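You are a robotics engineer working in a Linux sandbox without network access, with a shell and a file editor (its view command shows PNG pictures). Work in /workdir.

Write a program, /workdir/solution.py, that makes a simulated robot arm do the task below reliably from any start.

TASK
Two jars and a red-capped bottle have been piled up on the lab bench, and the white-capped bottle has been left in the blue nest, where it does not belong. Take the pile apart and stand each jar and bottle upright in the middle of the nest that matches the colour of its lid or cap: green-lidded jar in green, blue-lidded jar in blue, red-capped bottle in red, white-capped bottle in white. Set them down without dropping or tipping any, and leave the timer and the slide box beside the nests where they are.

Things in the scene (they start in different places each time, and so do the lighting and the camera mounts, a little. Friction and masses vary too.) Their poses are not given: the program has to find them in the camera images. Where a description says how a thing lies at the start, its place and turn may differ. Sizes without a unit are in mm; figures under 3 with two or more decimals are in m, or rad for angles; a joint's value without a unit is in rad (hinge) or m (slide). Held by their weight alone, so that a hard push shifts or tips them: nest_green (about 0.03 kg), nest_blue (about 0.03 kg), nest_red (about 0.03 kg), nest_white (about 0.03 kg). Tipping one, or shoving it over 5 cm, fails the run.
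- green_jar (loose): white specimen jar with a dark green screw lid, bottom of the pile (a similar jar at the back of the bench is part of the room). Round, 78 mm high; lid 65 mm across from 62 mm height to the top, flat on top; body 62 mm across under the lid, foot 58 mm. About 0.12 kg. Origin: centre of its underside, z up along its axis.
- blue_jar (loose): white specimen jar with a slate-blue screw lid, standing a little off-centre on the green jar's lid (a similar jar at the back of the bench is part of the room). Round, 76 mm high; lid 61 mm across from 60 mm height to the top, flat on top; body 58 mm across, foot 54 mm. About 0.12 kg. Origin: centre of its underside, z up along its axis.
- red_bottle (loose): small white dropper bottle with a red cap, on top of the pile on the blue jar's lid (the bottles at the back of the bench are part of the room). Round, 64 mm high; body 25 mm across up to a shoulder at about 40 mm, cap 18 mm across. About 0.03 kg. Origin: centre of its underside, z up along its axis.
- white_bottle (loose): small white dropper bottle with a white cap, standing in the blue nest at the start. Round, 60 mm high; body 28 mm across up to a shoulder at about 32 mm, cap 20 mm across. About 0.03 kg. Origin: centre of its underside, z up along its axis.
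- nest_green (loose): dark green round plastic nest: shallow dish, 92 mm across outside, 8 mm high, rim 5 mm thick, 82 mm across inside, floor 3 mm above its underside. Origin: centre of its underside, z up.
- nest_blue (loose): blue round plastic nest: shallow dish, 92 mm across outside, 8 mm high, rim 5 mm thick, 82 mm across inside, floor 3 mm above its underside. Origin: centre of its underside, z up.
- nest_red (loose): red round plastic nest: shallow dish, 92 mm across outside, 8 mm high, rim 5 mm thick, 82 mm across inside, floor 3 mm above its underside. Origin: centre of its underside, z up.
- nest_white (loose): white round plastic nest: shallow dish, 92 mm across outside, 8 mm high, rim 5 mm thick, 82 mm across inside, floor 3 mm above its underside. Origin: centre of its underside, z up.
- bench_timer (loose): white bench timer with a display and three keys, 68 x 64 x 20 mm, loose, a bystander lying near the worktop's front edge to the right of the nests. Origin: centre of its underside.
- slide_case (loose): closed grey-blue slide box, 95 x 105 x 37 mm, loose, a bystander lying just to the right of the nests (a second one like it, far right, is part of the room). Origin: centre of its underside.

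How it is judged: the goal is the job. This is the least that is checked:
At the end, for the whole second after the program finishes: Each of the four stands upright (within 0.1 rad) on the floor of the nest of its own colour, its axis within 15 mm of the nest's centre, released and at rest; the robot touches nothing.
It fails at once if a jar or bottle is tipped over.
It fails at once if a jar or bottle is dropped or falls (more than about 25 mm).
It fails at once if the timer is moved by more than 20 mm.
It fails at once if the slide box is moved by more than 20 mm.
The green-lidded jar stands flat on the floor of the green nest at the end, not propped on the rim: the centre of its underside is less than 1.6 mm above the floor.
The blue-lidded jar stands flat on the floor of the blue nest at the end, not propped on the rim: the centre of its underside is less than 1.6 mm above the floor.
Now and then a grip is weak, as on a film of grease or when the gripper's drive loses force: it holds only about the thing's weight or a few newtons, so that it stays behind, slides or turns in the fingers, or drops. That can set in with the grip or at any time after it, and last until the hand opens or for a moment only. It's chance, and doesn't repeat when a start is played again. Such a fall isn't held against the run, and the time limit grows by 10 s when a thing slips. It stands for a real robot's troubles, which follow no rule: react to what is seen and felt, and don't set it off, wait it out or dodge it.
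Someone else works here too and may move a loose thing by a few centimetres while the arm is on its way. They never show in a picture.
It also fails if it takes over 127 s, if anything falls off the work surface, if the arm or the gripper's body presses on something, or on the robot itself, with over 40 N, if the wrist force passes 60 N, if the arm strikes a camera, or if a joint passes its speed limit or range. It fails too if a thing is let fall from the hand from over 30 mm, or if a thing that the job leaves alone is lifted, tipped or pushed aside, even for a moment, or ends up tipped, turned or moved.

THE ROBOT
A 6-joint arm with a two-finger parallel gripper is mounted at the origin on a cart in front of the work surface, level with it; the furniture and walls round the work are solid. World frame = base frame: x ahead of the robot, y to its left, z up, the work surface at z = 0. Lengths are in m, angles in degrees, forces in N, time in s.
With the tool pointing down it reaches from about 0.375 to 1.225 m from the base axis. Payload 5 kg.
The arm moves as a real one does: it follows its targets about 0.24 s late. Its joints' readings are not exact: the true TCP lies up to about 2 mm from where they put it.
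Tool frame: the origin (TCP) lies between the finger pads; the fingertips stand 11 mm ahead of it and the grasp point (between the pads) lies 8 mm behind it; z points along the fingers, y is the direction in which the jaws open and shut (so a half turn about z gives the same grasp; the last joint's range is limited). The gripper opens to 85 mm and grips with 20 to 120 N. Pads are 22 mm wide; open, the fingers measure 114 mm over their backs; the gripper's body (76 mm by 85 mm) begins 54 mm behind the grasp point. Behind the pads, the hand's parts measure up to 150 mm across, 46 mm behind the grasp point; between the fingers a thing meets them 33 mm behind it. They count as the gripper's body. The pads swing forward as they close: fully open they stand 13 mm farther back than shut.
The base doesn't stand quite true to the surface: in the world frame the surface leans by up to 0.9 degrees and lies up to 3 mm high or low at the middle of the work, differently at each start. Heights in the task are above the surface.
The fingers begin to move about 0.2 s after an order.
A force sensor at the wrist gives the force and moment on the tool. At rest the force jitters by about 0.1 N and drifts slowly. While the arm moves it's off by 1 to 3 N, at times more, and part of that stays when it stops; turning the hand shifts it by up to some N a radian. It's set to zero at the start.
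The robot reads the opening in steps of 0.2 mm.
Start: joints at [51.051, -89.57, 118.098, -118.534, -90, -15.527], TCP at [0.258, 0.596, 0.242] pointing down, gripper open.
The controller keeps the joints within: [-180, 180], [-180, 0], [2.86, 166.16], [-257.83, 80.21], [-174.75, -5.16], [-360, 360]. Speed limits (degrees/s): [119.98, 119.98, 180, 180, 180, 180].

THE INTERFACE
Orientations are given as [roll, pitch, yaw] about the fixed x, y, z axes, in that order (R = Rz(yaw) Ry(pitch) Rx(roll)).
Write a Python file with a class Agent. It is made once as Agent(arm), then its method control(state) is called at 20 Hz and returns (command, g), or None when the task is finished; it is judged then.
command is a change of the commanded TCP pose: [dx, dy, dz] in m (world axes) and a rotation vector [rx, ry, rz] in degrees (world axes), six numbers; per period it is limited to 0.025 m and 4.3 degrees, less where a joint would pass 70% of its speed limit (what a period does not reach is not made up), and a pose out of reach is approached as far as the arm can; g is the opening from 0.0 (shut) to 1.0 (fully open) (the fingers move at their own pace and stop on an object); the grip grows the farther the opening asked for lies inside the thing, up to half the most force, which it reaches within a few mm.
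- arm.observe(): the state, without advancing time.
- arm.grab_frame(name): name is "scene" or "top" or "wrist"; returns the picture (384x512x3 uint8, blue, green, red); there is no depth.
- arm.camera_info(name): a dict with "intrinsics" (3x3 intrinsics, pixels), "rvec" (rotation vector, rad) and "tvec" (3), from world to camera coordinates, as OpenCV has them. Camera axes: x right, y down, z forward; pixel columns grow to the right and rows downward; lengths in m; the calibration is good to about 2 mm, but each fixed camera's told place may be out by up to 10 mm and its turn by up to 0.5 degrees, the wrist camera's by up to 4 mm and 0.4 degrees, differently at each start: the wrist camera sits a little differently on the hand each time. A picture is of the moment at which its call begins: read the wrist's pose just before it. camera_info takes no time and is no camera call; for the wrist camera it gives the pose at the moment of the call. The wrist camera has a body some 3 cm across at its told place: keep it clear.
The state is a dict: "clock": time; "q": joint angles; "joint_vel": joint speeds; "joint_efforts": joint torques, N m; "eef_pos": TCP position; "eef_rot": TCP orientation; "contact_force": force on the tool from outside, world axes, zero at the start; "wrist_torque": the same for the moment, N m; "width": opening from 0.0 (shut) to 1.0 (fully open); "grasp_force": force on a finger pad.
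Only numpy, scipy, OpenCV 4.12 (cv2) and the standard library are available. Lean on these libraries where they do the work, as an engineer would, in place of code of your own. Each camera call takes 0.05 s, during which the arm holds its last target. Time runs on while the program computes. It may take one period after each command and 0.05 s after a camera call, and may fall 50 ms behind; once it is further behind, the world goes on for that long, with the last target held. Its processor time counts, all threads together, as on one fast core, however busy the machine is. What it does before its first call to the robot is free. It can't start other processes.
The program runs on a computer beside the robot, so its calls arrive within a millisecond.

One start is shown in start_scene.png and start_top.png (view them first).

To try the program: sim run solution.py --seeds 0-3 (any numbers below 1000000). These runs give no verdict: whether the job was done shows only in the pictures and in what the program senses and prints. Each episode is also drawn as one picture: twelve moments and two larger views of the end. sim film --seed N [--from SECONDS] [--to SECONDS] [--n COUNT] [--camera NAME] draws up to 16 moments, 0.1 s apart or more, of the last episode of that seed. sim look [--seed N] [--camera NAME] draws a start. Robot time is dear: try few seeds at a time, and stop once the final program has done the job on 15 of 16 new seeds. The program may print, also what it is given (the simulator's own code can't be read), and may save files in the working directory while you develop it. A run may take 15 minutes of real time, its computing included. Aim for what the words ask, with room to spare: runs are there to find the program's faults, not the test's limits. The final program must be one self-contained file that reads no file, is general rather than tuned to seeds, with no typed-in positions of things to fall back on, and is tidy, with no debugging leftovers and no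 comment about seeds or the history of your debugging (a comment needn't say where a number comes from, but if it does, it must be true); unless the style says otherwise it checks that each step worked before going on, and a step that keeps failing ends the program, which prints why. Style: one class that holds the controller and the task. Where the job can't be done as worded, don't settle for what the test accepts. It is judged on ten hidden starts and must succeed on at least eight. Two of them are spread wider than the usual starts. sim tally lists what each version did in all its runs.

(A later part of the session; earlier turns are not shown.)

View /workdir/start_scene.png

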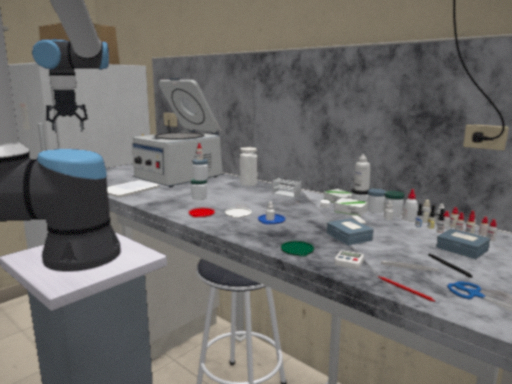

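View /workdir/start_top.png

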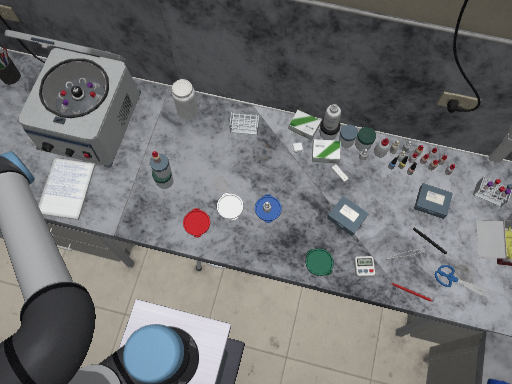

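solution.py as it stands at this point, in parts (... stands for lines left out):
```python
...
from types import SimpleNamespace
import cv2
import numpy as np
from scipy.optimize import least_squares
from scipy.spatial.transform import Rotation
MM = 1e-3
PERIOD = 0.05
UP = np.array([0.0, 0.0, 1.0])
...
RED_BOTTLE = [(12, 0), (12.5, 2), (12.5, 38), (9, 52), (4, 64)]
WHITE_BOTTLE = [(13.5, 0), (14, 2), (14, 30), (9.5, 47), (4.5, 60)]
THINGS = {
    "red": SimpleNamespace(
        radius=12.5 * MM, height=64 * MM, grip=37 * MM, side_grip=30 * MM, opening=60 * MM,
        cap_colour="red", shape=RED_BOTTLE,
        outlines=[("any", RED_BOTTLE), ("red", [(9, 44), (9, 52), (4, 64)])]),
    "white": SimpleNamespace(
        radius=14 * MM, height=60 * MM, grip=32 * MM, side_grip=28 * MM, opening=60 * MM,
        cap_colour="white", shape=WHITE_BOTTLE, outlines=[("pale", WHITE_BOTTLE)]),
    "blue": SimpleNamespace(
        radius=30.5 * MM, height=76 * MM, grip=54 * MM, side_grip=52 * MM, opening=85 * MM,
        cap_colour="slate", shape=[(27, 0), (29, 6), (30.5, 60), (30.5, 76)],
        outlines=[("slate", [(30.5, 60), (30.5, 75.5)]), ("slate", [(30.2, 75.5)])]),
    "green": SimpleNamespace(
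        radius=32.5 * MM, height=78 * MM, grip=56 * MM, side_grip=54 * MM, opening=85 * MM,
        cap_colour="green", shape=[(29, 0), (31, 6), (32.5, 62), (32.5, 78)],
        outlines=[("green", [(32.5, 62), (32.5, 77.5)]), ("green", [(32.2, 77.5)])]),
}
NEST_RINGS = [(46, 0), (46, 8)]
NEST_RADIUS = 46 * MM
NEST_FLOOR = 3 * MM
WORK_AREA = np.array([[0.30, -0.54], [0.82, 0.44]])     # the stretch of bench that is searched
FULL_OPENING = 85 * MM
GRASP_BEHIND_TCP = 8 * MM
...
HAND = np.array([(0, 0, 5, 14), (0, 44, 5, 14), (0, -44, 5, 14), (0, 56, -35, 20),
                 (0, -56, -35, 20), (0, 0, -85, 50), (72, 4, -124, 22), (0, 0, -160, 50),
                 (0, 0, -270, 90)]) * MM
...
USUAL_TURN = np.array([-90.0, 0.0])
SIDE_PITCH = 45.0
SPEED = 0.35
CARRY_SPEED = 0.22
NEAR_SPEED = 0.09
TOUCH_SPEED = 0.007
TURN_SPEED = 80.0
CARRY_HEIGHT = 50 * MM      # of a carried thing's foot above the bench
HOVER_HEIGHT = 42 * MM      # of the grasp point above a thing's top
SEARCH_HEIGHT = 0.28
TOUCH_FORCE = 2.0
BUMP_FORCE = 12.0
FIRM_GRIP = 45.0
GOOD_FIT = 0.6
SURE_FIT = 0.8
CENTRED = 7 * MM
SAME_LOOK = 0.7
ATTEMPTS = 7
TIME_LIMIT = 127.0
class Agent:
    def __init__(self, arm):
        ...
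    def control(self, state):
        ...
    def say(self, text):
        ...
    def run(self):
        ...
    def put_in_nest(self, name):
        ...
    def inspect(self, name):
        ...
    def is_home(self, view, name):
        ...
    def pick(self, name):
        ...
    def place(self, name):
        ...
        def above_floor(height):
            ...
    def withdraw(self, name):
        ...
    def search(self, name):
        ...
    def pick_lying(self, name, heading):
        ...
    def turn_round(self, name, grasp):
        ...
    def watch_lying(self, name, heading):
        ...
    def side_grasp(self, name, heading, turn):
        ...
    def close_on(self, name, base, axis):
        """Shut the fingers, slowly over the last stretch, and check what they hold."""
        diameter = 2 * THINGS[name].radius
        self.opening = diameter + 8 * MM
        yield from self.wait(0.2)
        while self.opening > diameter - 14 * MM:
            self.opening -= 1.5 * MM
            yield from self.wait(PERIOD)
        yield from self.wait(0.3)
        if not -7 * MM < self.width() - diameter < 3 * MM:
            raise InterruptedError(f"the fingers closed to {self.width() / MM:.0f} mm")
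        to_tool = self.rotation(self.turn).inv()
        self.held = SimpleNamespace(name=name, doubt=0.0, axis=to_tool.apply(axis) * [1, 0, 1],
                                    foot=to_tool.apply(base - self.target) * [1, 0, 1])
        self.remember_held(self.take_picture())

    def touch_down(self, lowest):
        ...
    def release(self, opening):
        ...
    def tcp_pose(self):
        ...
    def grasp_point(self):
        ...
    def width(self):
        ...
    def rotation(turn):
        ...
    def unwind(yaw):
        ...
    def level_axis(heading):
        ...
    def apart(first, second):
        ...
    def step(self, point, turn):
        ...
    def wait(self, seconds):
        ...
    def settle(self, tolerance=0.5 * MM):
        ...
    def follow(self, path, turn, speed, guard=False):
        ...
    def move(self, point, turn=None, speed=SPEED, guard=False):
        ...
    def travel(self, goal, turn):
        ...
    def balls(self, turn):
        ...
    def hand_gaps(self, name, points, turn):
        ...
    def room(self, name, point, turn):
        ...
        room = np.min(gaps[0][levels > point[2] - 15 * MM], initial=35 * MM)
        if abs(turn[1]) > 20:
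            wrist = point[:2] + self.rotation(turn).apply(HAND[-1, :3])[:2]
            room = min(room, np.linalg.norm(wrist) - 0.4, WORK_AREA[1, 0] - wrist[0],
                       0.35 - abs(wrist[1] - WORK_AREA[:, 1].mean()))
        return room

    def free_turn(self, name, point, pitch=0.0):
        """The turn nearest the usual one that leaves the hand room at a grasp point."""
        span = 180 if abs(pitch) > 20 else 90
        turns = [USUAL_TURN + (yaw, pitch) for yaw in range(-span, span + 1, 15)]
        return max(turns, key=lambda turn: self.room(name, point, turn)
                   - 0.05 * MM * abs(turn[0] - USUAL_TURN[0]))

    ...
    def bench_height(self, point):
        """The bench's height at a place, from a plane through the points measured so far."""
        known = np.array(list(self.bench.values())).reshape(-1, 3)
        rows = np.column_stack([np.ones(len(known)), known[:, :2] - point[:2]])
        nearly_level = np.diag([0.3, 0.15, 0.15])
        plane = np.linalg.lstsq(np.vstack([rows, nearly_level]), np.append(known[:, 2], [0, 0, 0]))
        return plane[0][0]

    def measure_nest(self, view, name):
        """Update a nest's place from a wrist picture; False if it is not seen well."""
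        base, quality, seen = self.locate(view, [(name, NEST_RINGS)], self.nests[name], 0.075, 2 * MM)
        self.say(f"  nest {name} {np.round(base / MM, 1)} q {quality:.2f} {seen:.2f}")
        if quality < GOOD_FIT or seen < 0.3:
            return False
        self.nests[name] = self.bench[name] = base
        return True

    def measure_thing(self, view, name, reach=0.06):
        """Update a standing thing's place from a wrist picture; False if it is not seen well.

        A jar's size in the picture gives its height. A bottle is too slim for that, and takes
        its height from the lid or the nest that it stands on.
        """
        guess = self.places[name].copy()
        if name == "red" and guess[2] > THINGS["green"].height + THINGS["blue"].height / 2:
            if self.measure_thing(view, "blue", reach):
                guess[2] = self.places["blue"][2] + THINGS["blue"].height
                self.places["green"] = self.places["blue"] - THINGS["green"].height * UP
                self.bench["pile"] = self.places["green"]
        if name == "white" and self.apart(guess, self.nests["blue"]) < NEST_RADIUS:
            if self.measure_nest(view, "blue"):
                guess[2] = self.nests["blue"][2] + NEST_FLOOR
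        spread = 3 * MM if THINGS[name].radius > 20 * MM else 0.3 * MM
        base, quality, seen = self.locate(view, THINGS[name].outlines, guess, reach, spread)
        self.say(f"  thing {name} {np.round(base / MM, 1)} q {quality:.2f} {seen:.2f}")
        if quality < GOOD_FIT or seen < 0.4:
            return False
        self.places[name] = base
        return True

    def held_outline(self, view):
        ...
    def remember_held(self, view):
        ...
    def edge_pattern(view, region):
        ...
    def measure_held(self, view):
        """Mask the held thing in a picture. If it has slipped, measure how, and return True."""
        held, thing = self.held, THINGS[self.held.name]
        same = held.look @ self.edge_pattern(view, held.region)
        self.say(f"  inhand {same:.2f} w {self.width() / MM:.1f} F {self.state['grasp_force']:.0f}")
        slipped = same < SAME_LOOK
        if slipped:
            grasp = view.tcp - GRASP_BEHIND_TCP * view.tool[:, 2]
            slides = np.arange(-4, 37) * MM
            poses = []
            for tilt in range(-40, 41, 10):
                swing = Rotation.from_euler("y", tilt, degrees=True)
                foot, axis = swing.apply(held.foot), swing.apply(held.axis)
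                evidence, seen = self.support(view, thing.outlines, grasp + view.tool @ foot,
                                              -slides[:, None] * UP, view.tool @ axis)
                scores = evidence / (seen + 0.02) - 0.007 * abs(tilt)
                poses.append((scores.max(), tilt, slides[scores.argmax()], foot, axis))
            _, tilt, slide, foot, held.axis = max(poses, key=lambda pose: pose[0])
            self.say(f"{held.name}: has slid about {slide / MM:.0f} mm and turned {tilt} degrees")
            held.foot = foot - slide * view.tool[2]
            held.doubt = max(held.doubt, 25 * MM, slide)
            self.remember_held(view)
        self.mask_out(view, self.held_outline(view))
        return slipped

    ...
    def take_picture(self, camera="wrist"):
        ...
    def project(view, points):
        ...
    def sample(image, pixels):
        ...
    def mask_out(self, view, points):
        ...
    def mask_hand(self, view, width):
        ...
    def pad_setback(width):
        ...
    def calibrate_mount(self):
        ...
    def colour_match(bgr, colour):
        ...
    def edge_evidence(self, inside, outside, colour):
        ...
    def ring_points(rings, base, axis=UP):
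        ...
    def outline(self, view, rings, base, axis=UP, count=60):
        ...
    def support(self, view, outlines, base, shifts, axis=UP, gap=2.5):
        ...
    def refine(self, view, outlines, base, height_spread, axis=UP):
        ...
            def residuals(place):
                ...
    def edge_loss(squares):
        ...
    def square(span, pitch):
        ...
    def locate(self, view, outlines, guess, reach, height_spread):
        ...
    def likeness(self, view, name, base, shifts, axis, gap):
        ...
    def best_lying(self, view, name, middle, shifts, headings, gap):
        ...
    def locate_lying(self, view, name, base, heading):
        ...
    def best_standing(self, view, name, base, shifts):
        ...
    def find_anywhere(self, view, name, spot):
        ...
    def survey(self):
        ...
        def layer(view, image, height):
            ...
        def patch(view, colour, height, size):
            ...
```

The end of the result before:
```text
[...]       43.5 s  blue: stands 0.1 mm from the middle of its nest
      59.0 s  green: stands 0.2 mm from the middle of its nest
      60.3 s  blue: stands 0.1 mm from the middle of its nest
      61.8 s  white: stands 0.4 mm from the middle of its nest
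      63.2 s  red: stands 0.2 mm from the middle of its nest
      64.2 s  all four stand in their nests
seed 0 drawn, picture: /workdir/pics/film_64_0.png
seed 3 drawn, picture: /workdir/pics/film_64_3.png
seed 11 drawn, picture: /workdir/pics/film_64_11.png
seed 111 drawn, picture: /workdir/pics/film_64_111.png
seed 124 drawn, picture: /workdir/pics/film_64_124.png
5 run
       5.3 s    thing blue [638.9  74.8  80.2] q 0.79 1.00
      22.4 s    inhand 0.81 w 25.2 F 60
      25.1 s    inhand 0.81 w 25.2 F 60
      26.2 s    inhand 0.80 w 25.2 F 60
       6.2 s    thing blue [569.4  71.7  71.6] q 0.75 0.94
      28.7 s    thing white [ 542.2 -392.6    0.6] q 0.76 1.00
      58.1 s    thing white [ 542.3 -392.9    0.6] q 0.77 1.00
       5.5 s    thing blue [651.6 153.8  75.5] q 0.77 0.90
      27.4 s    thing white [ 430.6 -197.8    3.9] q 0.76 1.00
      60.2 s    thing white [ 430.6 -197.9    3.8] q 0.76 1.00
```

```bash
cd /workdir; cp solution.py v2_debug.py; sed -i '/self.say(f"  /d' solution.py; cat solution.py; awk 'length>104' solution.py
```

View /workdir/pics/film_64_0.png

```text
"""Take a pile of jars and bottles apart and stand each in the nest of its colour.

The fixed cameras give rough places. The wrist camera, whose mount is calibrated on the
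fingertips, measures each thing and nest just before the hand acts on it, by fitting the
outline of its known shape. Things are set down by touch and looked at afterwards. A thing
that slips out of the hand is searched for and, if it lies on its side, stood up again.

A step that fails but can be tried again raises InterruptedError; RuntimeError ends the job.
"""
from types import SimpleNamespace

import cv2
import numpy as np
from scipy.optimize import least_squares
from scipy.spatial.transform import Rotation

MM = 1e-3
PERIOD = 0.05
UP = np.array([0.0, 0.0, 1.0])

# The things, in the order in which they are moved. Shapes are stacks of rings (radius and
# height in mm). "outlines" are the parts whose edges are fitted on a standing thing, each
# with the colour it shows. "grip" and "side_grip" say how far from the foot the grasp point
# lies when the thing stands and when it lies.
RED_BOTTLE = [(12, 0), (12.5, 2), (12.5, 38), (9, 52), (4, 64)]
WHITE_BOTTLE = [(13.5, 0), (14, 2), (14, 30), (9.5, 47), (4.5, 60)]
THINGS = {
    "red": SimpleNamespace(
        radius=12.5 * MM, height=64 * MM, grip=37 * MM, side_grip=30 * MM, opening=60 * MM,
        cap_colour="red", shape=RED_BOTTLE,
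        outlines=[("any", RED_BOTTLE), ("red", [(9, 44), (9, 52), (4, 64)])]),
    "white": SimpleNamespace(
        radius=14 * MM, height=60 * MM, grip=32 * MM, side_grip=28 * MM, opening=60 * MM,
        cap_colour="white", shape=WHITE_BOTTLE, outlines=[("pale", WHITE_BOTTLE)]),
    "blue": SimpleNamespace(
        radius=30.5 * MM, height=76 * MM, grip=54 * MM, side_grip=52 * MM, opening=85 * MM,
        cap_colour="slate", shape=[(27, 0), (29, 6), (30.5, 60), (30.5, 76)],
        outlines=[("slate", [(30.5, 60), (30.5, 75.5)]), ("slate", [(30.2, 75.5)])]),
    "green": SimpleNamespace(
        radius=32.5 * MM, height=78 * MM, grip=56 * MM, side_grip=54 * MM, opening=85 * MM,
        cap_colour="green", shape=[(29, 0), (31, 6), (32.5, 62), (32.5, 78)],
        outlines=[("green", [(32.5, 62), (32.5, 77.5)]), ("green", [(32.2, 77.5)])]),
}
NEST_RINGS = [(46, 0), (46, 8)]
NEST_RADIUS = 46 * MM
NEST_FLOOR = 3 * MM
WORK_AREA = np.array([[0.30, -0.54], [0.82, 0.44]])     # the stretch of bench that is searched

FULL_OPENING = 85 * MM
GRASP_BEHIND_TCP = 8 * MM
# Fingers, knuckles, body, camera and wrist as balls (x, y, z, radius) about the grasp point.
HAND = np.array([(0, 0, 5, 14), (0, 44, 5, 14), (0, -44, 5, 14), (0, 56, -35, 20),
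                 (0, -56, -35, 20), (0, 0, -85, 50), (72, 4, -124, 22), (0, 0, -160, 50),
                 (0, 0, -270, 90)]) * MM
# A turn of the hand is (yaw, pitch) in degrees. The usual one points straight down and has
# the camera on the robot's right.
USUAL_TURN = np.array([-90.0, 0.0])
SIDE_PITCH = 45.0

SPEED = 0.35
CARRY_SPEED = 0.22
NEAR_SPEED = 0.09
TOUCH_SPEED = 0.007
TURN_SPEED = 80.0
CARRY_HEIGHT = 50 * MM      # of a carried thing's foot above the bench
HOVER_HEIGHT = 42 * MM      # of the grasp point above a thing's top
SEARCH_HEIGHT = 0.28
TOUCH_FORCE = 2.0
BUMP_FORCE = 12.0
FIRM_GRIP = 45.0
GOOD_FIT = 0.6
SURE_FIT = 0.8
CENTRED = 7 * MM
SAME_LOOK = 0.7
ATTEMPTS = 7
TIME_LIMIT = 127.0


class Agent:
    def __init__(self, arm):
        self.arm = arm
        self.state = None
        self.mount_error = np.zeros(3)
        self.target = None          # wanted grasp point
        self.turn = None            # wanted turn of the hand
        self.sent = None            # TCP position and rotation commanded so far
        self.opening = FULL_OPENING
        self.nests = {}             # centre of each nest's underside
        self.places = {}            # centre of each thing's underside
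        self.bench = {}             # measured points of the bench top
        self.held = None            # the held thing, with its foot and axis in the tool frame
        self.task = self.run()

    def control(self, state):
        self.state = state
        try:
            return next(self.task), self.opening / FULL_OPENING
        except StopIteration:
            return None
        except RuntimeError as reason:
            self.say(f"stopped: {reason}")
            return None

    def say(self, text):
        print(f"{self.state['clock']:6.1f} s  {text}")

    # ------------------------------------------------------------------ the task

    def run(self):
        self.target = self.grasp_point()
        self.turn = np.array([self.state["eef_rot"][2], 0.0])
        self.sent = self.tcp_pose()
        self.calibrate_mount()
        self.nests, level = self.survey()
        for name in ("green", "blue", "red"):
            self.places[name] = level
            level = level + THINGS[name].height * UP
        self.places["white"] = self.nests["blue"] + NEST_FLOOR * UP

        for name in THINGS:
            yield from self.put_in_nest(name)
        for name in ("blue", "white", "red"):
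            if self.state["clock"] < TIME_LIMIT - 6:
                yield from self.put_in_nest(name)
        yield from self.move(self.target + 50 * MM * UP)
        yield from self.wait(0.4)
        self.say("all four stand in their nests")

    def put_in_nest(self, name):
        """Work on one thing until it is seen standing in the middle of its nest."""
        lost = False
        for _ in range(ATTEMPTS):
            try:
                if lost:
                    heading = yield from self.search(name)
                    if heading is not None:
                        yield from self.pick_lying(name, heading)
                elif not self.held:
                    view = yield from self.inspect(name)
                    if self.is_home(view, name):
                        return
                    yield from self.pick(name)
                lost = False
                if self.held:
                    yield from self.place(name)
            except InterruptedError as reason:
                self.say(f"{name}: {reason}")
                lost = not self.held
                yield from self.withdraw(name)
        raise RuntimeError(f"the {name} one is not in its nest after {ATTEMPTS} attempts")

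    def inspect(self, name):
        """Hover over a standing thing with the hand open and measure its place."""
        thing = THINGS[name]
        self.opening = thing.opening
        for _ in range(3):
            base = self.places[name]
            turn = self.free_turn(name, base + thing.grip * UP)
            yield from self.travel(base + (thing.height + HOVER_HEIGHT) * UP, turn)
            yield from self.settle(2 * MM)
            view = self.take_picture()
            if not self.measure_thing(view, name):
                raise InterruptedError("does not stand where it was")
            if self.apart(self.places[name], base) < 25 * MM:
                return view
        raise InterruptedError("does not stay in one place")

    def is_home(self, view, name):
        if self.apart(self.places[name], self.nests[name]) > NEST_RADIUS + 30 * MM:
            return False
        self.mask_out(view, self.ring_points(THINGS[name].shape, self.places[name]))
        if not self.measure_nest(view, name):
            return False
        miss = self.apart(self.places[name], self.nests[name])
        self.say(f"{name}: stands {miss / MM:.1f} mm from the middle of its nest")
        return miss < CENTRED

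    def pick(self, name):
        """Grip a standing thing and lift it a little; let it be if the grip is not sound."""
        thing = THINGS[name]
        height = self.places[name][2] + thing.grip
        yield from self.move(self.places[name] + (thing.height + 26 * MM) * UP, speed=NEAR_SPEED)
        yield from self.move(self.places[name] + thing.grip * UP, speed=NEAR_SPEED, guard=True)
        yield from self.settle()
        if not self.measure_thing(self.take_picture(), name, reach=9 * MM):
            raise InterruptedError("is not between the fingers")
        if self.apart(self.places[name], self.target) > 1.2 * MM:
            yield from self.move(np.append(self.places[name][:2], height), speed=NEAR_SPEED)
            yield from self.settle()
        yield from self.close_on(name, np.append(self.target[:2], height - thing.grip), UP)
        if self.state["grasp_force"] > FIRM_GRIP:
            yield from self.move(self.target + 12 * MM * UP, speed=NEAR_SPEED)
            yield from self.settle(3 * MM)
            if not self.measure_held(self.take_picture()) and self.state["grasp_force"] > FIRM_GRIP:
                return
            yield from self.touch_down(height)
        self.say(f"{name}: the grip is not sound, taking hold again")
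        yield from self.release(thing.opening)

    def place(self, name):
        """Carry the held thing over its nest, lower it until it lands, and let go."""
        held = self.held
        stand_off = np.zeros(3)
        for _ in range(5):
            nest = self.nests[name]
            pitch = np.degrees(np.arctan2(held.axis[0], -held.axis[2]))
            turn = self.free_turn(name, nest - held.foot @ held.axis * UP, pitch)
            tool = self.rotation(turn)
            goal = nest + CARRY_HEIGHT * UP - tool.apply(held.foot - stand_off)
            yield from self.travel(goal, turn)
            yield from self.settle(2 * MM)
            view = self.take_picture()
            slipped = self.measure_held(view)
            if not self.measure_nest(view, name):
                stand_off = np.array([-45, 0, -45]) * MM
            elif slipped or stand_off.any() or self.apart(self.nests[name], nest) > 20 * MM:
                stand_off = np.zeros(3)
            else:
                break
        else:
            raise InterruptedError("cannot be lined up with its nest")

        def above_floor(height):
            return self.nests[name] + (NEST_FLOOR + height) * UP - tool.apply(held.foot)

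        yield from self.move(above_floor(16 * MM + held.doubt), speed=NEAR_SPEED, guard=True)
        yield from self.settle(2 * MM)
        view = self.take_picture()
        self.measure_held(view)
        if not self.measure_nest(view, name) or self.apart(above_floor(0), self.target) > 8 * MM:
            raise InterruptedError("is no longer lined up with its nest")
        yield from self.move(above_floor(8 * MM + held.doubt), speed=NEAR_SPEED, guard=True)
        yield from self.touch_down(above_floor(-8 * MM - held.doubt)[2])
        self.places[name] = self.nests[name] + NEST_FLOOR * UP
        yield from self.release(THINGS[name].opening)
        if abs(pitch) > 10:
            yield from self.move(self.target - tool.apply(70 * MM * UP), speed=CARRY_SPEED)

    # ------------------------------------------------------------------ after a slip

    def withdraw(self, name):
        """Stop where the arm is and rise clear."""
        self.target = self.grasp_point()
        if not self.held:
            self.opening = THINGS[name].opening
        yield from self.wait(0.5)
        try:
            yield from self.move(self.target + 40 * MM * UP, speed=NEAR_SPEED)
        except InterruptedError:
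            yield from self.withdraw(name)

    def search(self, name):
        """Look for a thing from above. Returns its heading if it lies, None if it stands."""
        self.opening = FULL_OPENING
        last = self.target[:2]
        middle = WORK_AREA.mean(axis=0)
        spots = sorted((middle + (0, y) for y in (-0.24, -0.06, 0.12, 0.3)),
                       key=lambda spot: np.linalg.norm(spot - last))
        for spot in [last] + spots:
            yield from self.travel(np.append(spot, SEARCH_HEIGHT), USUAL_TURN)
            yield from self.settle(2 * MM)
            view = self.take_picture()
            for nest in self.nests:
                if self.apart(self.nests[nest], view.centre) < 0.2:
                    self.measure_nest(view, nest)
            score, base, heading = self.find_anywhere(view, name, spot)
            if score > SURE_FIT:
                self.say(f"{name}: found {'standing' if heading is None else 'lying'}")
                self.places[name] = base
                return heading
        raise RuntimeError(f"the {name} one is nowhere to be seen")

    def pick_lying(self, name, heading):
        """Grip a lying thing with the hand leaning over its top end, ready to stand it up.

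        Where the hand has no room to lean, the thing is first turned round on the spot.
        """
        thing = THINGS[name]
        self.opening = thing.opening
        middle = self.places[name] + thing.height / 2 * self.level_axis(heading)
        yield from self.travel(middle + 0.11 * UP, np.array([self.unwind(heading + 180), 0.0]))
        heading = yield from self.watch_lying(name, heading)
        turn = np.array([self.unwind(heading + 180), SIDE_PITCH])
        turn_round = self.room(name, self.side_grasp(name, heading, turn), turn) < 5 * MM
        if turn_round:
            turn[1] = 0.0
        back = self.rotation(turn).apply(-UP)
        yield from self.travel(self.side_grasp(name, heading, turn) + 65 * MM * back, turn)
        heading = yield from self.watch_lying(name, heading)
        grasp = self.side_grasp(name, heading, turn)
        turn[0] += (heading - turn[0]) % 360 - 180
        yield from self.move(grasp + 55 * MM * back, turn, NEAR_SPEED)
        yield from self.move(grasp + 6 * MM * back, speed=NEAR_SPEED, guard=True)
        # The pads swing forward as they close: feel for the bench that far below them.
        swing = (self.pad_setback(thing.opening) - self.pad_setback(2 * thing.radius)) * back[2]
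        if thing.radius < 20 * MM:
            yield from self.touch_down(grasp[2] - swing - 1.5 * MM)
            grasp[2] = self.target[2] + swing + 1.5 * MM
        yield from self.move(grasp, speed=NEAR_SPEED)
        yield from self.settle()
        yield from self.close_on(name, self.places[name], self.level_axis(heading))
        if turn_round:
            yield from self.turn_round(name, grasp)
        yield from self.move(grasp + 80 * MM * UP, speed=CARRY_SPEED)

    def turn_round(self, name, grasp):
        """Lay the held thing down again, pointing where the hand has room to lean."""
        yaw = self.free_turn(name, grasp, SIDE_PITCH)[0]
        yield from self.move(grasp + 40 * MM * UP, speed=NEAR_SPEED)
        yield from self.travel(self.target, np.array([yaw, 0.0]))
        yield from self.move(grasp + 12 * MM * UP, speed=NEAR_SPEED, guard=True)
        yield from self.touch_down(grasp[2] - 8 * MM)
        yield from self.release(THINGS[name].opening)
        raise InterruptedError("turned round to make room for the hand")

    def watch_lying(self, name, heading):
        """Measure a lying thing until it has all but stopped rolling; returns its heading."""
        yield from self.settle(2 * MM)
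        for look in range(12):
            before = self.places[name]
< truncated lines 321-657 >
...cture()
        corners = np.array([(10, 50, -4), (10, 42.6, -4), (-10, 42.6, -4), (-10.5, 42.8, -19)]) * MM
        steps = np.linspace(0.2, 0.8, 8)[:, None]
        points, normals = [], []
        for side in (-1, 1):
            chain = view.tcp + (corners * [1, side, 1]) @ view.tool.T
            for start, end in zip(chain, chain[1:]):
                du, dv = self.project(view, end) - self.project(view, start)
                points.append(start + steps * (end - start))
                normals.append(np.tile(side * np.array([-dv, du]) / np.hypot(du, dv), (8, 1)))
        points, normals = np.vstack(points), np.vstack(normals)
        grey = view.image.mean(axis=2)
        shift = np.zeros(3)
        for reach in (14, 5, 3):
            offsets = np.arange(-reach, reach + 0.1, 0.25)
            pixels = self.project(view, points + shift)[:, None] + offsets[:, None] * normals[:, None]
            step = 1.2 * normals[:, None]
            rise = self.sample(grey, pixels + step) - self.sample(grey, pixels - step)
            edges = pixels[np.arange(len(points)), rise.argmax(axis=1)]
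            fit = least_squares(
                lambda s: np.sum((self.project(view, points + s) - edges) * normals, axis=1),
                shift, loss="soft_l1", f_scale=0.5, x_scale=MM)
            shift = fit.x
        if np.median(np.abs(fit.fun)) > 1 or np.linalg.norm(shift) > 10 * MM:
            raise RuntimeError("the wrist camera does not see the fingertips where they should be")
        self.mount_error = -view.tool.T @ shift

    # ------------------------------------------------------------------ fitting shapes

    @staticmethod
    def colour_match(bgr, colour):
        """How well pixels agree with a named colour, from 0 to 1."""
        blue, green, red = np.moveaxis(np.log(bgr + 10), -1, 0)
        if colour == "red":
            margin = red - np.maximum(green, blue) - 0.4
        elif colour == "green":
            margin = np.minimum(np.minimum(green - red - 0.15, 2 * green - blue - red - 0.25), green - blue + 0.2)
        elif colour == "blue":
            margin = np.minimum(blue - red - 0.5, blue - green - 0.2)
        elif colour == "slate":
            margin = np.minimum(0.37 - np.abs(blue - red - 0.38), 0.45 + blue + red - 2 * green)
        elif colour == "pale":
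            margin = 0.35 - np.abs(blue - red + 0.1)
        elif colour == "white":
            margin = np.minimum(0.35 - np.abs(blue - red + 0.05), green - np.log(115))
        else:
            margin = np.ones_like(red)
        return np.clip(0.5 + margin / 0.2, 0, 1)

    def edge_evidence(self, inside, outside, colour):
        """How much pixel pairs look like the edge of a part of this colour, from 0 to 1."""
        blue, green, red = np.moveaxis(np.log((inside + 10) / (outside + 10)), -1, 0)
        if colour == "white":
            contrast = np.maximum(green, 0) / 0.3
        else:
            contrast = (np.abs(blue - red) + np.abs(green - red)) / 0.25
            contrast += np.abs(green) / (0.5 if colour in ("pale", "any") else 1.5)
        return np.minimum(contrast, 1) * self.colour_match(inside, colour)

    @staticmethod
    def ring_points(rings, base, axis=UP):
        angles = np.linspace(0, 2 * np.pi, 48, endpoint=False)[:, None]
        across = np.cross(axis, [0.6, 0.48, 0.64])
        across /= np.linalg.norm(across)
        circle = np.cos(angles) * across + np.sin(angles) * np.cross(axis, across)
        return base + np.vstack([r * circle + h * axis for r, h in rings]) * MM

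    def outline(self, view, rings, base, axis=UP, count=60):
        """Evenly spread points of a part's outline, and their outward normals in the picture."""
        points = self.ring_points(rings, base, axis)
        pixels = self.project(view, points)
        hull = cv2.convexHull(pixels.astype(np.float32), returnPoints=False).ravel()
        hull = np.append(hull, hull[0])
        sides = np.diff(pixels[hull], axis=0)
        lengths = np.linalg.norm(sides, axis=1)
        ends = np.cumsum(lengths)
        along = (np.arange(count) + 0.5) * ends[-1] / count
        side = np.searchsorted(ends, along)
        back = ((ends[side] - along) / lengths[side])[:, None]
        normals = sides[side, ::-1] * [1, -1] / lengths[side, None]
        return back * points[hull[side]] + (1 - back) * points[hull[side + 1]], normals

    def support(self, view, outlines, base, shifts, axis=UP, gap=2.5):
        """For each shift of a shape: the edge evidence on its outline, and the share in sight."""
        evidence, seen = [], []
        for colour, rings in outlines:
            points, normals = self.outline(view, rings, base, axis)
            pixels = self.project(view, points + shifts[:, None])
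            inside, outside = pixels - gap * normals, pixels + gap * normals
            free = self.sample(view.free, outside) * self.sample(view.free, inside)
            evidence.append(free * self.edge_evidence(
                self.sample(view.image, inside), self.sample(view.image, outside), colour))
            seen.append(free)
        return np.hstack(evidence).mean(axis=1), np.hstack(seen).mean(axis=1)

    def refine(self, view, outlines, base, height_spread, axis=UP):
        """Move a shape onto the edges near its outline, holding it loosely at its height."""
        height = base[2]
        for reach in (4, 2.5, 2):
            offsets = np.arange(-reach, reach + 0.1, 0.25)[:, None]
            found = []
            for colour, rings in outlines:
                points, normals = self.outline(view, rings, base, axis)
                pixels = self.project(view, points)[:, None] + offsets * normals[:, None]
                step = normals[:, None]
                inside, outside = (self.sample(view.image, pixels + k * step) for k in (-2.5, 2.5))
                weight = self.edge_evidence(inside, outside, colour) * self.sample(view.free, pixels)
                slope = self.sample(view.image, pixels + step) - self.sample(view.image, pixels - step)
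                if colour not in ("white", "pale", "any"):
                    slope -= 0.8 * slope.mean(axis=2, keepdims=True)
                best = np.arange(len(points)), (np.linalg.norm(slope, axis=2) * weight).argmax(axis=1)
                found.append((points - base, normals, pixels[best], weight[best]))
            points, normals, edges, weight = (np.concatenate(column) for column in zip(*found))

            def residuals(place):
                misses = np.sum((self.project(view, points + place) - edges) * normals, axis=1)
                return np.append(weight * misses, (place[2] - height) / height_spread)

            base = least_squares(residuals, base, x_scale=MM, loss=self.edge_loss, max_nfev=12).x
        return base

    @staticmethod
    def edge_loss(squares):
        """Cauchy loss on the edge misses, plain squares on the last residual, the prior."""
        scaled = 1 + squares / 0.5
        loss = np.array([0.5 * np.log(scaled), 1 / scaled, -2 / scaled ** 2])
        loss[:, -1] = squares[-1], 1, 0
        return loss

    @staticmethod
    def square(span, pitch):
        """A square grid of level shifts."""
        ticks = np.arange(-span, span + pitch / 2, pitch)
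        return np.stack(np.meshgrid(ticks, ticks, [0.0]), axis=-1).reshape(-1, 3)

    def locate(self, view, outlines, guess, reach, height_spread):
        """The base of an upright shape near a guess, with the fit's quality and the share seen."""
        base = np.array(guess, float)
        for span, pitch, gap in ((reach, 3 * MM, 3.5), (6 * MM, 1 * MM, 2.5)):
            shifts = self.square(span, pitch)
            evidence, seen = self.support(view, outlines, base, shifts, gap=gap)
            base = base + shifts[np.argmax(evidence / (seen + 0.15))]
        base = self.refine(view, outlines, base, height_spread)
        evidence, seen = self.support(view, outlines, base, np.zeros((1, 3)))
        return base, evidence[0] / max(seen[0], 0.01), seen[0]

    def likeness(self, view, name, base, shifts, axis, gap):
        """For each shift of a thing: how well both its outline and its colours fit, 0 to 1."""
        thing = THINGS[name]
        lying = abs(axis[2]) < 0.5
        outlines = [("any", thing.shape)] if lying else thing.outlines
        evidence, seen = self.support(view, outlines, base, shifts, axis, gap)
        score = evidence / np.maximum(seen, 0.7)
        if lying:
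            radii, heights = np.array(thing.shape).T * MM
            parts = [(colour, [base + h * axis + np.interp(h, heights, radii) * UP
                               for h in thing.height * np.array(shares)])
                     for colour, shares in (("white", (0.1, 0.25, 0.4, 0.55)),
                                            (thing.cap_colour, (0.85, 0.92)))]
        else:
            parts = [(thing.cap_colour, [base + thing.height * UP])]
        bench = np.median(view.image[::8, ::8, 1])
        for colour, points in parts:
            bgr = self.sample(view.image, self.project(view, np.array(points) + shifts[:, None]))
            match = self.colour_match(bgr, colour)
            if colour == "white":
                match *= np.clip((bgr[..., 1] / bench - 1.05) / 0.25, 0, 1)
            score = score * match.mean(axis=1)
        return score

    def best_lying(self, view, name, middle, shifts, headings, gap):
        """The best of a set of lying poses, as (score, base, heading)."""
        poses = []
        for heading in headings:
            axis = self.level_axis(heading)
            base = middle - THINGS[name].height / 2 * axis
            scores = self.likeness(view, name, base, shifts, axis, gap)
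            poses.append((scores.max(), base + shifts[scores.argmax()], heading))
        return max(poses, key=lambda pose: pose[0])

    def locate_lying(self, view, name, base, heading):
        """The pose of a lying thing near a guess, as (score, base, heading)."""
        thing = THINGS[name]
        for span, pitch, turns in ((30 * MM, 3 * MM, (0, -10, 10, -20, 20)),
                                   (4 * MM, 1 * MM, (0, -3, 3, -6, 6))):
            middle = base + thing.height / 2 * self.level_axis(heading)
            score, base, heading = self.best_lying(view, name, middle, self.square(span, pitch),
                                                   heading + np.array(turns), 2.5 + pitch / MM / 2)
        base[2] = self.bench_height(base) + thing.radius + 1 * MM
        base = self.refine(view, [("any", thing.shape)], base, 0.5 * MM, self.level_axis(heading))
        return score, base, heading

    def best_standing(self, view, name, base, shifts):
        """The best of a set of standing poses, as (score, base, None)."""
        base = base + shifts[self.likeness(view, name, base, shifts, UP, 3.5).argmax()]
        shifts = self.square(4 * MM, 0.5 * MM)
        scores = self.likeness(view, name, base, shifts, UP, 1.5)
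        # A standing thing's outline is the shorter one, and matches by chance more easily.
        return scores.max() - 0.05, base + shifts[scores.argmax()], None

    def find_anywhere(self, view, name, spot):
        """The likeliest pose of a thing round a spot: (score, base, heading or None)."""
        thing = THINGS[name]
        jars = [jar for jar in ("blue", "green") if jar != name]
        if self.apart(self.places["blue"], self.places["green"]) < 40 * MM:
            jars = jars[:1]
        poses = [self.best_standing(view, name, self.places[jar] + THINGS[jar].height * UP,
                                    self.square(30 * MM, 3 * MM)) for jar in jars]
        for other in self.places.keys() - {name}:
            self.mask_out(view, self.ring_points(THINGS[other].shape, self.places[other]))
        centre = np.append(spot, self.bench_height(spot) + NEST_FLOOR / 2)
        shifts = self.square(0.26, 4 * MM)
        points = spot + shifts[:, :2]
        shifts = shifts[np.all((points > WORK_AREA[0]) & (points < WORK_AREA[1]), axis=1)]
        poses.append(self.best_standing(view, name, centre, shifts))
        # The side of a lying thing is brighter than the bench.
        sides = self.project(view, centre + 2 * thing.radius * UP + shifts[:, None])
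        bright = self.sample(view.image, sides)[:, 0, 1] > 1.15 * np.median(view.image[::8, ::8, 1])
        if bright.any():
            _, base, heading = self.best_lying(view, name, centre + thing.radius * UP,
                                               shifts[bright], np.arange(0.0, 360, 15), 3.5)
            poses.append(self.locate_lying(view, name, base, heading))
        return max(poses, key=lambda pose: pose[0])

    def survey(self):
        """Rough places of the nests and the pile, from the two fixed cameras."""
        top, scene = self.take_picture("top"), self.take_picture("scene")
        pitch = 4 * MM
        xs, ys = (np.arange(low, high, pitch) for low, high in WORK_AREA.T)
        grid = np.stack(np.meshgrid(xs, ys, [0.0], indexing="ij"), axis=-1)[:, :, 0]

        def layer(view, image, height):
            return self.sample(image, self.project(view, grid + height * UP))

        distance = np.hypot(*np.mgrid[-16:17, -16:17]) * pitch
        disc = distance < NEST_RADIUS - pitch
        rim = (distance > NEST_RADIUS + pitch) & (distance < NEST_RADIUS + 4 * pitch)
        core = np.uint8(distance < NEST_RADIUS - 3 * pitch)
        nests = {}
        for colour in THINGS:
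            if colour == "white":
                plan = layer(top, np.log(top.image.mean(axis=2) + 10), 5 * MM)
                inside = cv2.erode(plan, core, borderValue=0)
            else:
                plan = layer(top, self.colour_match(top.image, colour), 5 * MM)
                inside = cv2.filter2D(plan, -1, disc / disc.sum())
            score = inside - cv2.filter2D(plan, -1, rim / rim.sum())
            if score.max() < 0.15:
                raise RuntimeError(f"no {colour} nest in sight")
            nests[colour] = grid[np.unravel_index(score.argmax(), score.shape)]

        def patch(view, colour, height, size):
            """Small patches of a colour at a height, widened by the camera's uncertainty."""
            match = self.colour_match(view.image, colour)
            match -= cv2.morphologyEx(match, cv2.MORPH_OPEN, np.ones((size, size)))
            return layer(view, cv2.GaussianBlur(match, (0, 0), 4), height)

        jars = THINGS["green"].height + THINGS["blue"].height
        cap = jars + 0.85 * THINGS["red"].height
        lid = 0.9 * THINGS["green"].height
        score = (patch(top, "red", cap, 13) * (patch(scene, "red", cap, 7) + 0.002)
                 * (patch(top, "green", lid, 15) + patch(scene, "green", lid, 7) + 0.002))
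        if score.max() < 1e-5:
            raise RuntimeError("no pile in sight")
        return nests, grid[np.unravel_index(score.argmax(), score.shape)]
            margin = np.minimum(np.minimum(green - red - 0.15, 2 * green - blue - red - 0.25), green - blue + 0.2)
```

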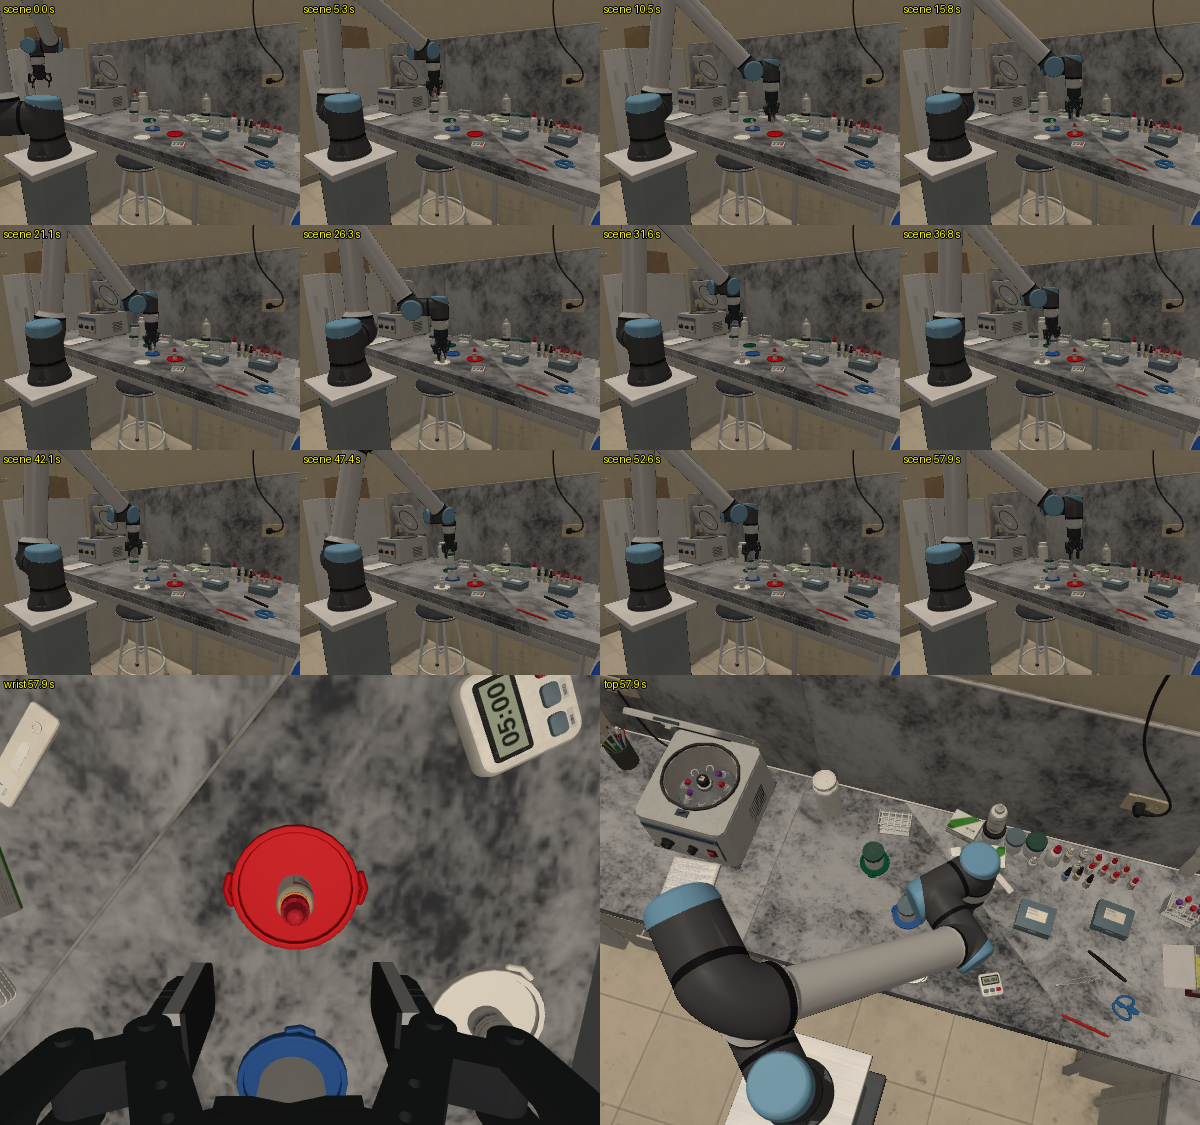

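```bash
cd /workdir; python3 - <<'E'
s=open('solution.py').read()
def R(a,b):
    global s
    assert s.count(a)==1,a
    s=s.replace(a,b)
R('''            yield from self.travel(base + (thing.height + HOVER_HEIGHT) * UP, turn)
''','''            hover = base + (thing.height + HOVER_HEIGHT) * UP
            yield from self.travel(self.raised_clear(name, hover, turn), turn)
''')
R('''                raise InterruptedError("does not stand where it was")
''','''                raise InterruptedError("does not stand where it was")
            self.measure_nearby_nests(view)
''')
R('''        yield from self.move(self.places[name] + (thing.height + 26 * MM) * UP, speed=NEAR_SPEED)
''','''        yield from self.move(np.append(self.places[name][:2], self.target[2]), speed=NEAR_SPEED)
''')
R('''            yield from self.travel(goal, turn)
            yield from self.settle(2 * MM)
            view = self.take_picture()
            slipped''','''            yield from self.travel(self.raised_clear(name, goal, turn), turn)
            yield from self.settle(2 * MM)
            view = self.take_picture()
            slipped''')
R('''                stand_off = np.array([-45, 0, -45]) * MM
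''','''                stand_off = np.array([-45, 0, -45]) * MM    # back and up, to see past the thing
''')
R('''        yield from self.move(above_floor(16 * MM''','''        yield from self.move(np.append(above_floor(0)[:2], self.target[2]), speed=NEAR_SPEED)
        yield from self.move(above_floor(16 * MM''')
R('''            for nest in self.nests:
                if self.apart(self.nests[nest], view.centre) < 0.2:
                    self.measure_nest(view, nest)
''','''            self.measure_nearby_nests(view)
''')
R('''    def free_turn(self''','''    def raised_clear(self, name, point, turn):
        """A grasp point to look from, raised if the hand would come close to another thing."""
        gaps, levels = self.hand_gaps(name, point[None], turn)
        return np.append(point[:2], np.max(levels[gaps[0] < 15 * MM] + 10 * MM, initial=point[2]))

    def free_turn(self''')
R('''    def measure_thing(self''','''    def measure_nearby_nests(self, view):
        """Improve on the rough places of the nests that happen to be in a wrist picture."""
        view = copy.deepcopy(view)
        for name, base in self.places.items():
            self.mask_out(view, self.ring_points(THINGS[name].shape, base))
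        for name, base in self.nests.items():
            if name not in self.bench and self.apart(base, view.centre) < 0.15:
                self.measure_nest(view, name, least_seen=0.6)

    def measure_thing(self''')
R("def measure_nest(self, view, name):","def measure_nest(self, view, name, least_seen=0.3):")
R("seen < 0.3:","seen < least_seen:")
R("from types import","import copy\nfrom types import")
R('''            margin = np.minimum(np.minimum(green - red - 0.15, 2 * green - blue - red - 0.25), green - blue + 0.2)
''','''            margin = np.minimum(green - red - 0.15, green - blue + 0.2)
            margin = np.minimum(margin, 2 * green - blue - red - 0.25)
''')
R('''        to_tool = self.rotation(self.turn).inv()
''','''        # "doubt" is how far the foot's height may be out, once the thing has slipped.
        to_tool = self.rotation(self.turn).inv()
''')
R('''FIRM_GRIP = 45.0
GOOD_FIT = 0.6
SURE_FIT = 0.8
CENTRED = 7 * MM
SAME_LOOK = 0.7
''','''FIRM_GRIP = 45.0            # pad force; a full grip gives about 60 N
GOOD_FIT = 0.6              # to accept an outline near its expected place
SURE_FIT = 0.8              # to accept one found anywhere
SAME_LOOK = 0.7             # correlation below which a held thing counts as having slipped
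CENTRED = 7 * MM
''')
R('''        self.mask_out(view, self.held_outline(view))''','''        self.mask_out(view, self.held_outline(view))''')
open('solution.py','w').write(s)
E
awk 'length>105' solution.py; sim run solution.py --seeds 200-207
```

```text
seed 200: ran (64.2 s)
  peaks (forces smoothed over 0.04 s; joint_speed as a share of its limit): {'wrist_N': 18.69, 'joint_speed': 0.31}
  printed:
      16.8 s  red: stands 0.4 mm from the middle of its nest
      30.7 s  white: stands 0.7 mm from the middle of its nest
      44.0 s  blue: stands 0.1 mm from the middle of its nest
      57.5 s  green: stands 0.4 mm from the middle of its nest
      59.1 s  blue: stands 0.2 mm from the middle of its nest
      60.6 s  white: stands 0.8 mm from the middle of its nest
      62.0 s  red: stands 0.3 mm from the middle of its nest
      62.9 s  all four stand in their nests
seed 201: ran (70.2 s)
  peaks (forces smoothed over 0.04 s; joint_speed as a share of its limit): {'wrist_N': 13.44, 'joint_speed': 0.29}
  printed:
      16.6 s  red: stands 0.3 mm from the middle of its nest
      21.3 s  white: the grip is not sound, taking hold again
      35.0 s  white: stands 0.3 mm from the middle of its nest
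      48.6 s  blue: stands 0.4 mm from the middle of its nest
      62.5 s  green: stands 0.2 mm from the middle of its nest
      64.0 s  blue: stands 0.4 mm from the middle of its nest
      66.0 s  white: stands 0.3 mm from the middle of its nest
      68.0 s  red: stands 0.3 mm from the middle of its nest
      68.9 s  all four stand in their nests
seed 202: ran (64.35 s)
  peaks (forces smoothed over 0.04 s; joint_speed as a share of its limit): {'wrist_N': 14.33, 'joint_speed': 0.35}
  printed:
      16.9 s  red: stands 0.5 mm from the middle of its nest
      30.0 s  white: stands 0.3 mm from the middle of its nest
      44.0 s  blue: stands 0.2 mm from the middle of its nest
      57.9 s  green: stands 0.4 mm from the middle of its nest
      59.3 s  blue: stands 0.2 mm from the middle of its nest
      60.8 s  white: stands 0.3 mm from the middle of its nest
      62.1 s  red: stands 0.7 mm from the middle of its nest
      63.0 s  all four stand in their nests
seed 203: ran (68.9 s, 0.05 s of it while the program computed)
  peaks (forces smoothed over 0.04 s; joint_speed as a share of its limit): {'wrist_N': 19.65, 'joint_speed': 0.28}; upsets: ['nest_green was moved 23 mm at 10.2 s']
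  printed:
      16.1 s  red: stands 1.6 mm from the middle of its nest
      30.3 s  white: stands 0.4 mm from the middle of its nest
      43.5 s  blue: stands 0.1 mm from the middle of its nest
      53.0 s  green: has slid about 9 mm and turned 0 degrees
      61.8 s  green: stands 1.6 mm from the middle of its nest
      63.0 s  blue: stands 0.2 mm from the middle of its nest
      64.8 s  white: stands 0.5 mm from the middle of its nest
      66.7 s  red: stands 1.6 mm from the middle of its nest
      67.6 s  all four stand in their nests
seed 204: ran (62.25 s)
  peaks (forces smoothed over 0.04 s; joint_speed as a share of its limit): {'wrist_N': 14.27, 'joint_speed': 0.29}
  printed:
      17.1 s  red: stands 0.2 mm from the middle of its nest
      29.9 s  white: stands 0.6 mm from the middle of its nest
      42.6 s  blue: stands 0.6 mm from the middle of its nest
      55.6 s  green: stands 0.9 mm from the middle of its nest
      56.9 s  blue: stands 0.5 mm from the middle of its nest
      58.2 s  white: stands 0.6 mm from the middle of its nest
      60.0 s  red: stands 0.3 mm from the middle of its nest
      61.0 s  all four stand in their nests
seed 205: ran (68.51 s, 0.06 s of it while the program computed)
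  peaks (forces smoothed over 0.04 s; joint_speed as a share of its limit): {'wrist_N': 17.87, 'joint_speed': 0.29}; upsets: ['nest_green was moved 21 mm at 14.5 s']
  printed:
       6.6 s  red: the grip is not sound, taking hold again
      20.2 s  red: stands 0.4 mm from the middle of its nest
      33.5 s  white: stands 0.5 mm from the middle of its nest
      46.7 s  blue: stands 0.3 mm from the middle of its nest
      62.1 s  green: stands 0.4 mm from the middle of its nest
      63.4 s  blue: stands 0.4 mm from the middle of its nest
      65.0 s  white: stands 0.6 mm from the middle of its nest
      66.3 s  red: stands 0.4 mm from the middle of its nest
      67.2 s  all four stand in their nests
seed 206: ran (74.01 s, 0.06 s of it while the program computed)
  peaks (forces smoothed over 0.04 s; joint_speed as a share of its limit): {'wrist_N': 19.57, 'joint_speed': 0.29}; upsets: ['nest_green was moved 22 mm at 9.4 s']
  printed:
      17.5 s  red: stands 1.6 mm from the middle of its nest
      22.3 s  white: the grip is not sound, taking hold again
      34.8 s  white: stands 0.3 mm from the middle of its nest
      49.6 s  blue: stands 0.3 mm from the middle of its nest
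      55.0 s  green: the grip is not sound, taking hold again
      67.5 s  green: stands 0.0 mm from the middle of its nest
      69.3 s  blue: stands 0.3 mm from the middle of its nest
      70.5 s  white: stands 0.4 mm from the middle of its nest
      71.8 s  red: stands 1.7 mm from the middle of its nest
      72.7 s  all four stand in their nests
seed 207: ran (62.66 s, 0.06 s of it while the program computed)
  peaks (forces smoothed over 0.04 s; joint_speed as a share of its limit): {'wrist_N': 16.63, 'joint_speed': 0.38}; upsets: ['nest_green was moved 16 mm at 4.6 s']
  printed:
      15.9 s  red: stands 1.5 mm from the middle of its nest
      29.5 s  white: stands 0.4 mm from the middle of its nest
      43.2 s  blue: stands 0.3 mm from the middle of its nest
      56.3 s  green: stands 0.4 mm from the middle of its nest
      57.8 s  blue: stands 0.3 mm from the middle of its nest
      59.2 s  white: stands 0.4 mm from the middle of its nest
      60.4 s  red: stands 1.5 mm from the middle of its nest
      61.4 s  all four stand in their nests
seed 200 drawn, picture: /workdir/pics/film_72_200.png
seed 201 drawn, picture: /workdir/pics/film_72_201.png
seed 202 drawn, picture: /workdir/pics/film_72_202.png
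seed 203 drawn, picture: /workdir/pics/film_72_203.png
seed 204 drawn, picture: /workdir/pics/film_72_204.png
seed 205 drawn, picture: /workdir/pics/film_72_205.png
seed 206 drawn, picture: /workdir/pics/film_72_206.png
seed 207 drawn, picture: /workdir/pics/film_72_207.png
8 run
```

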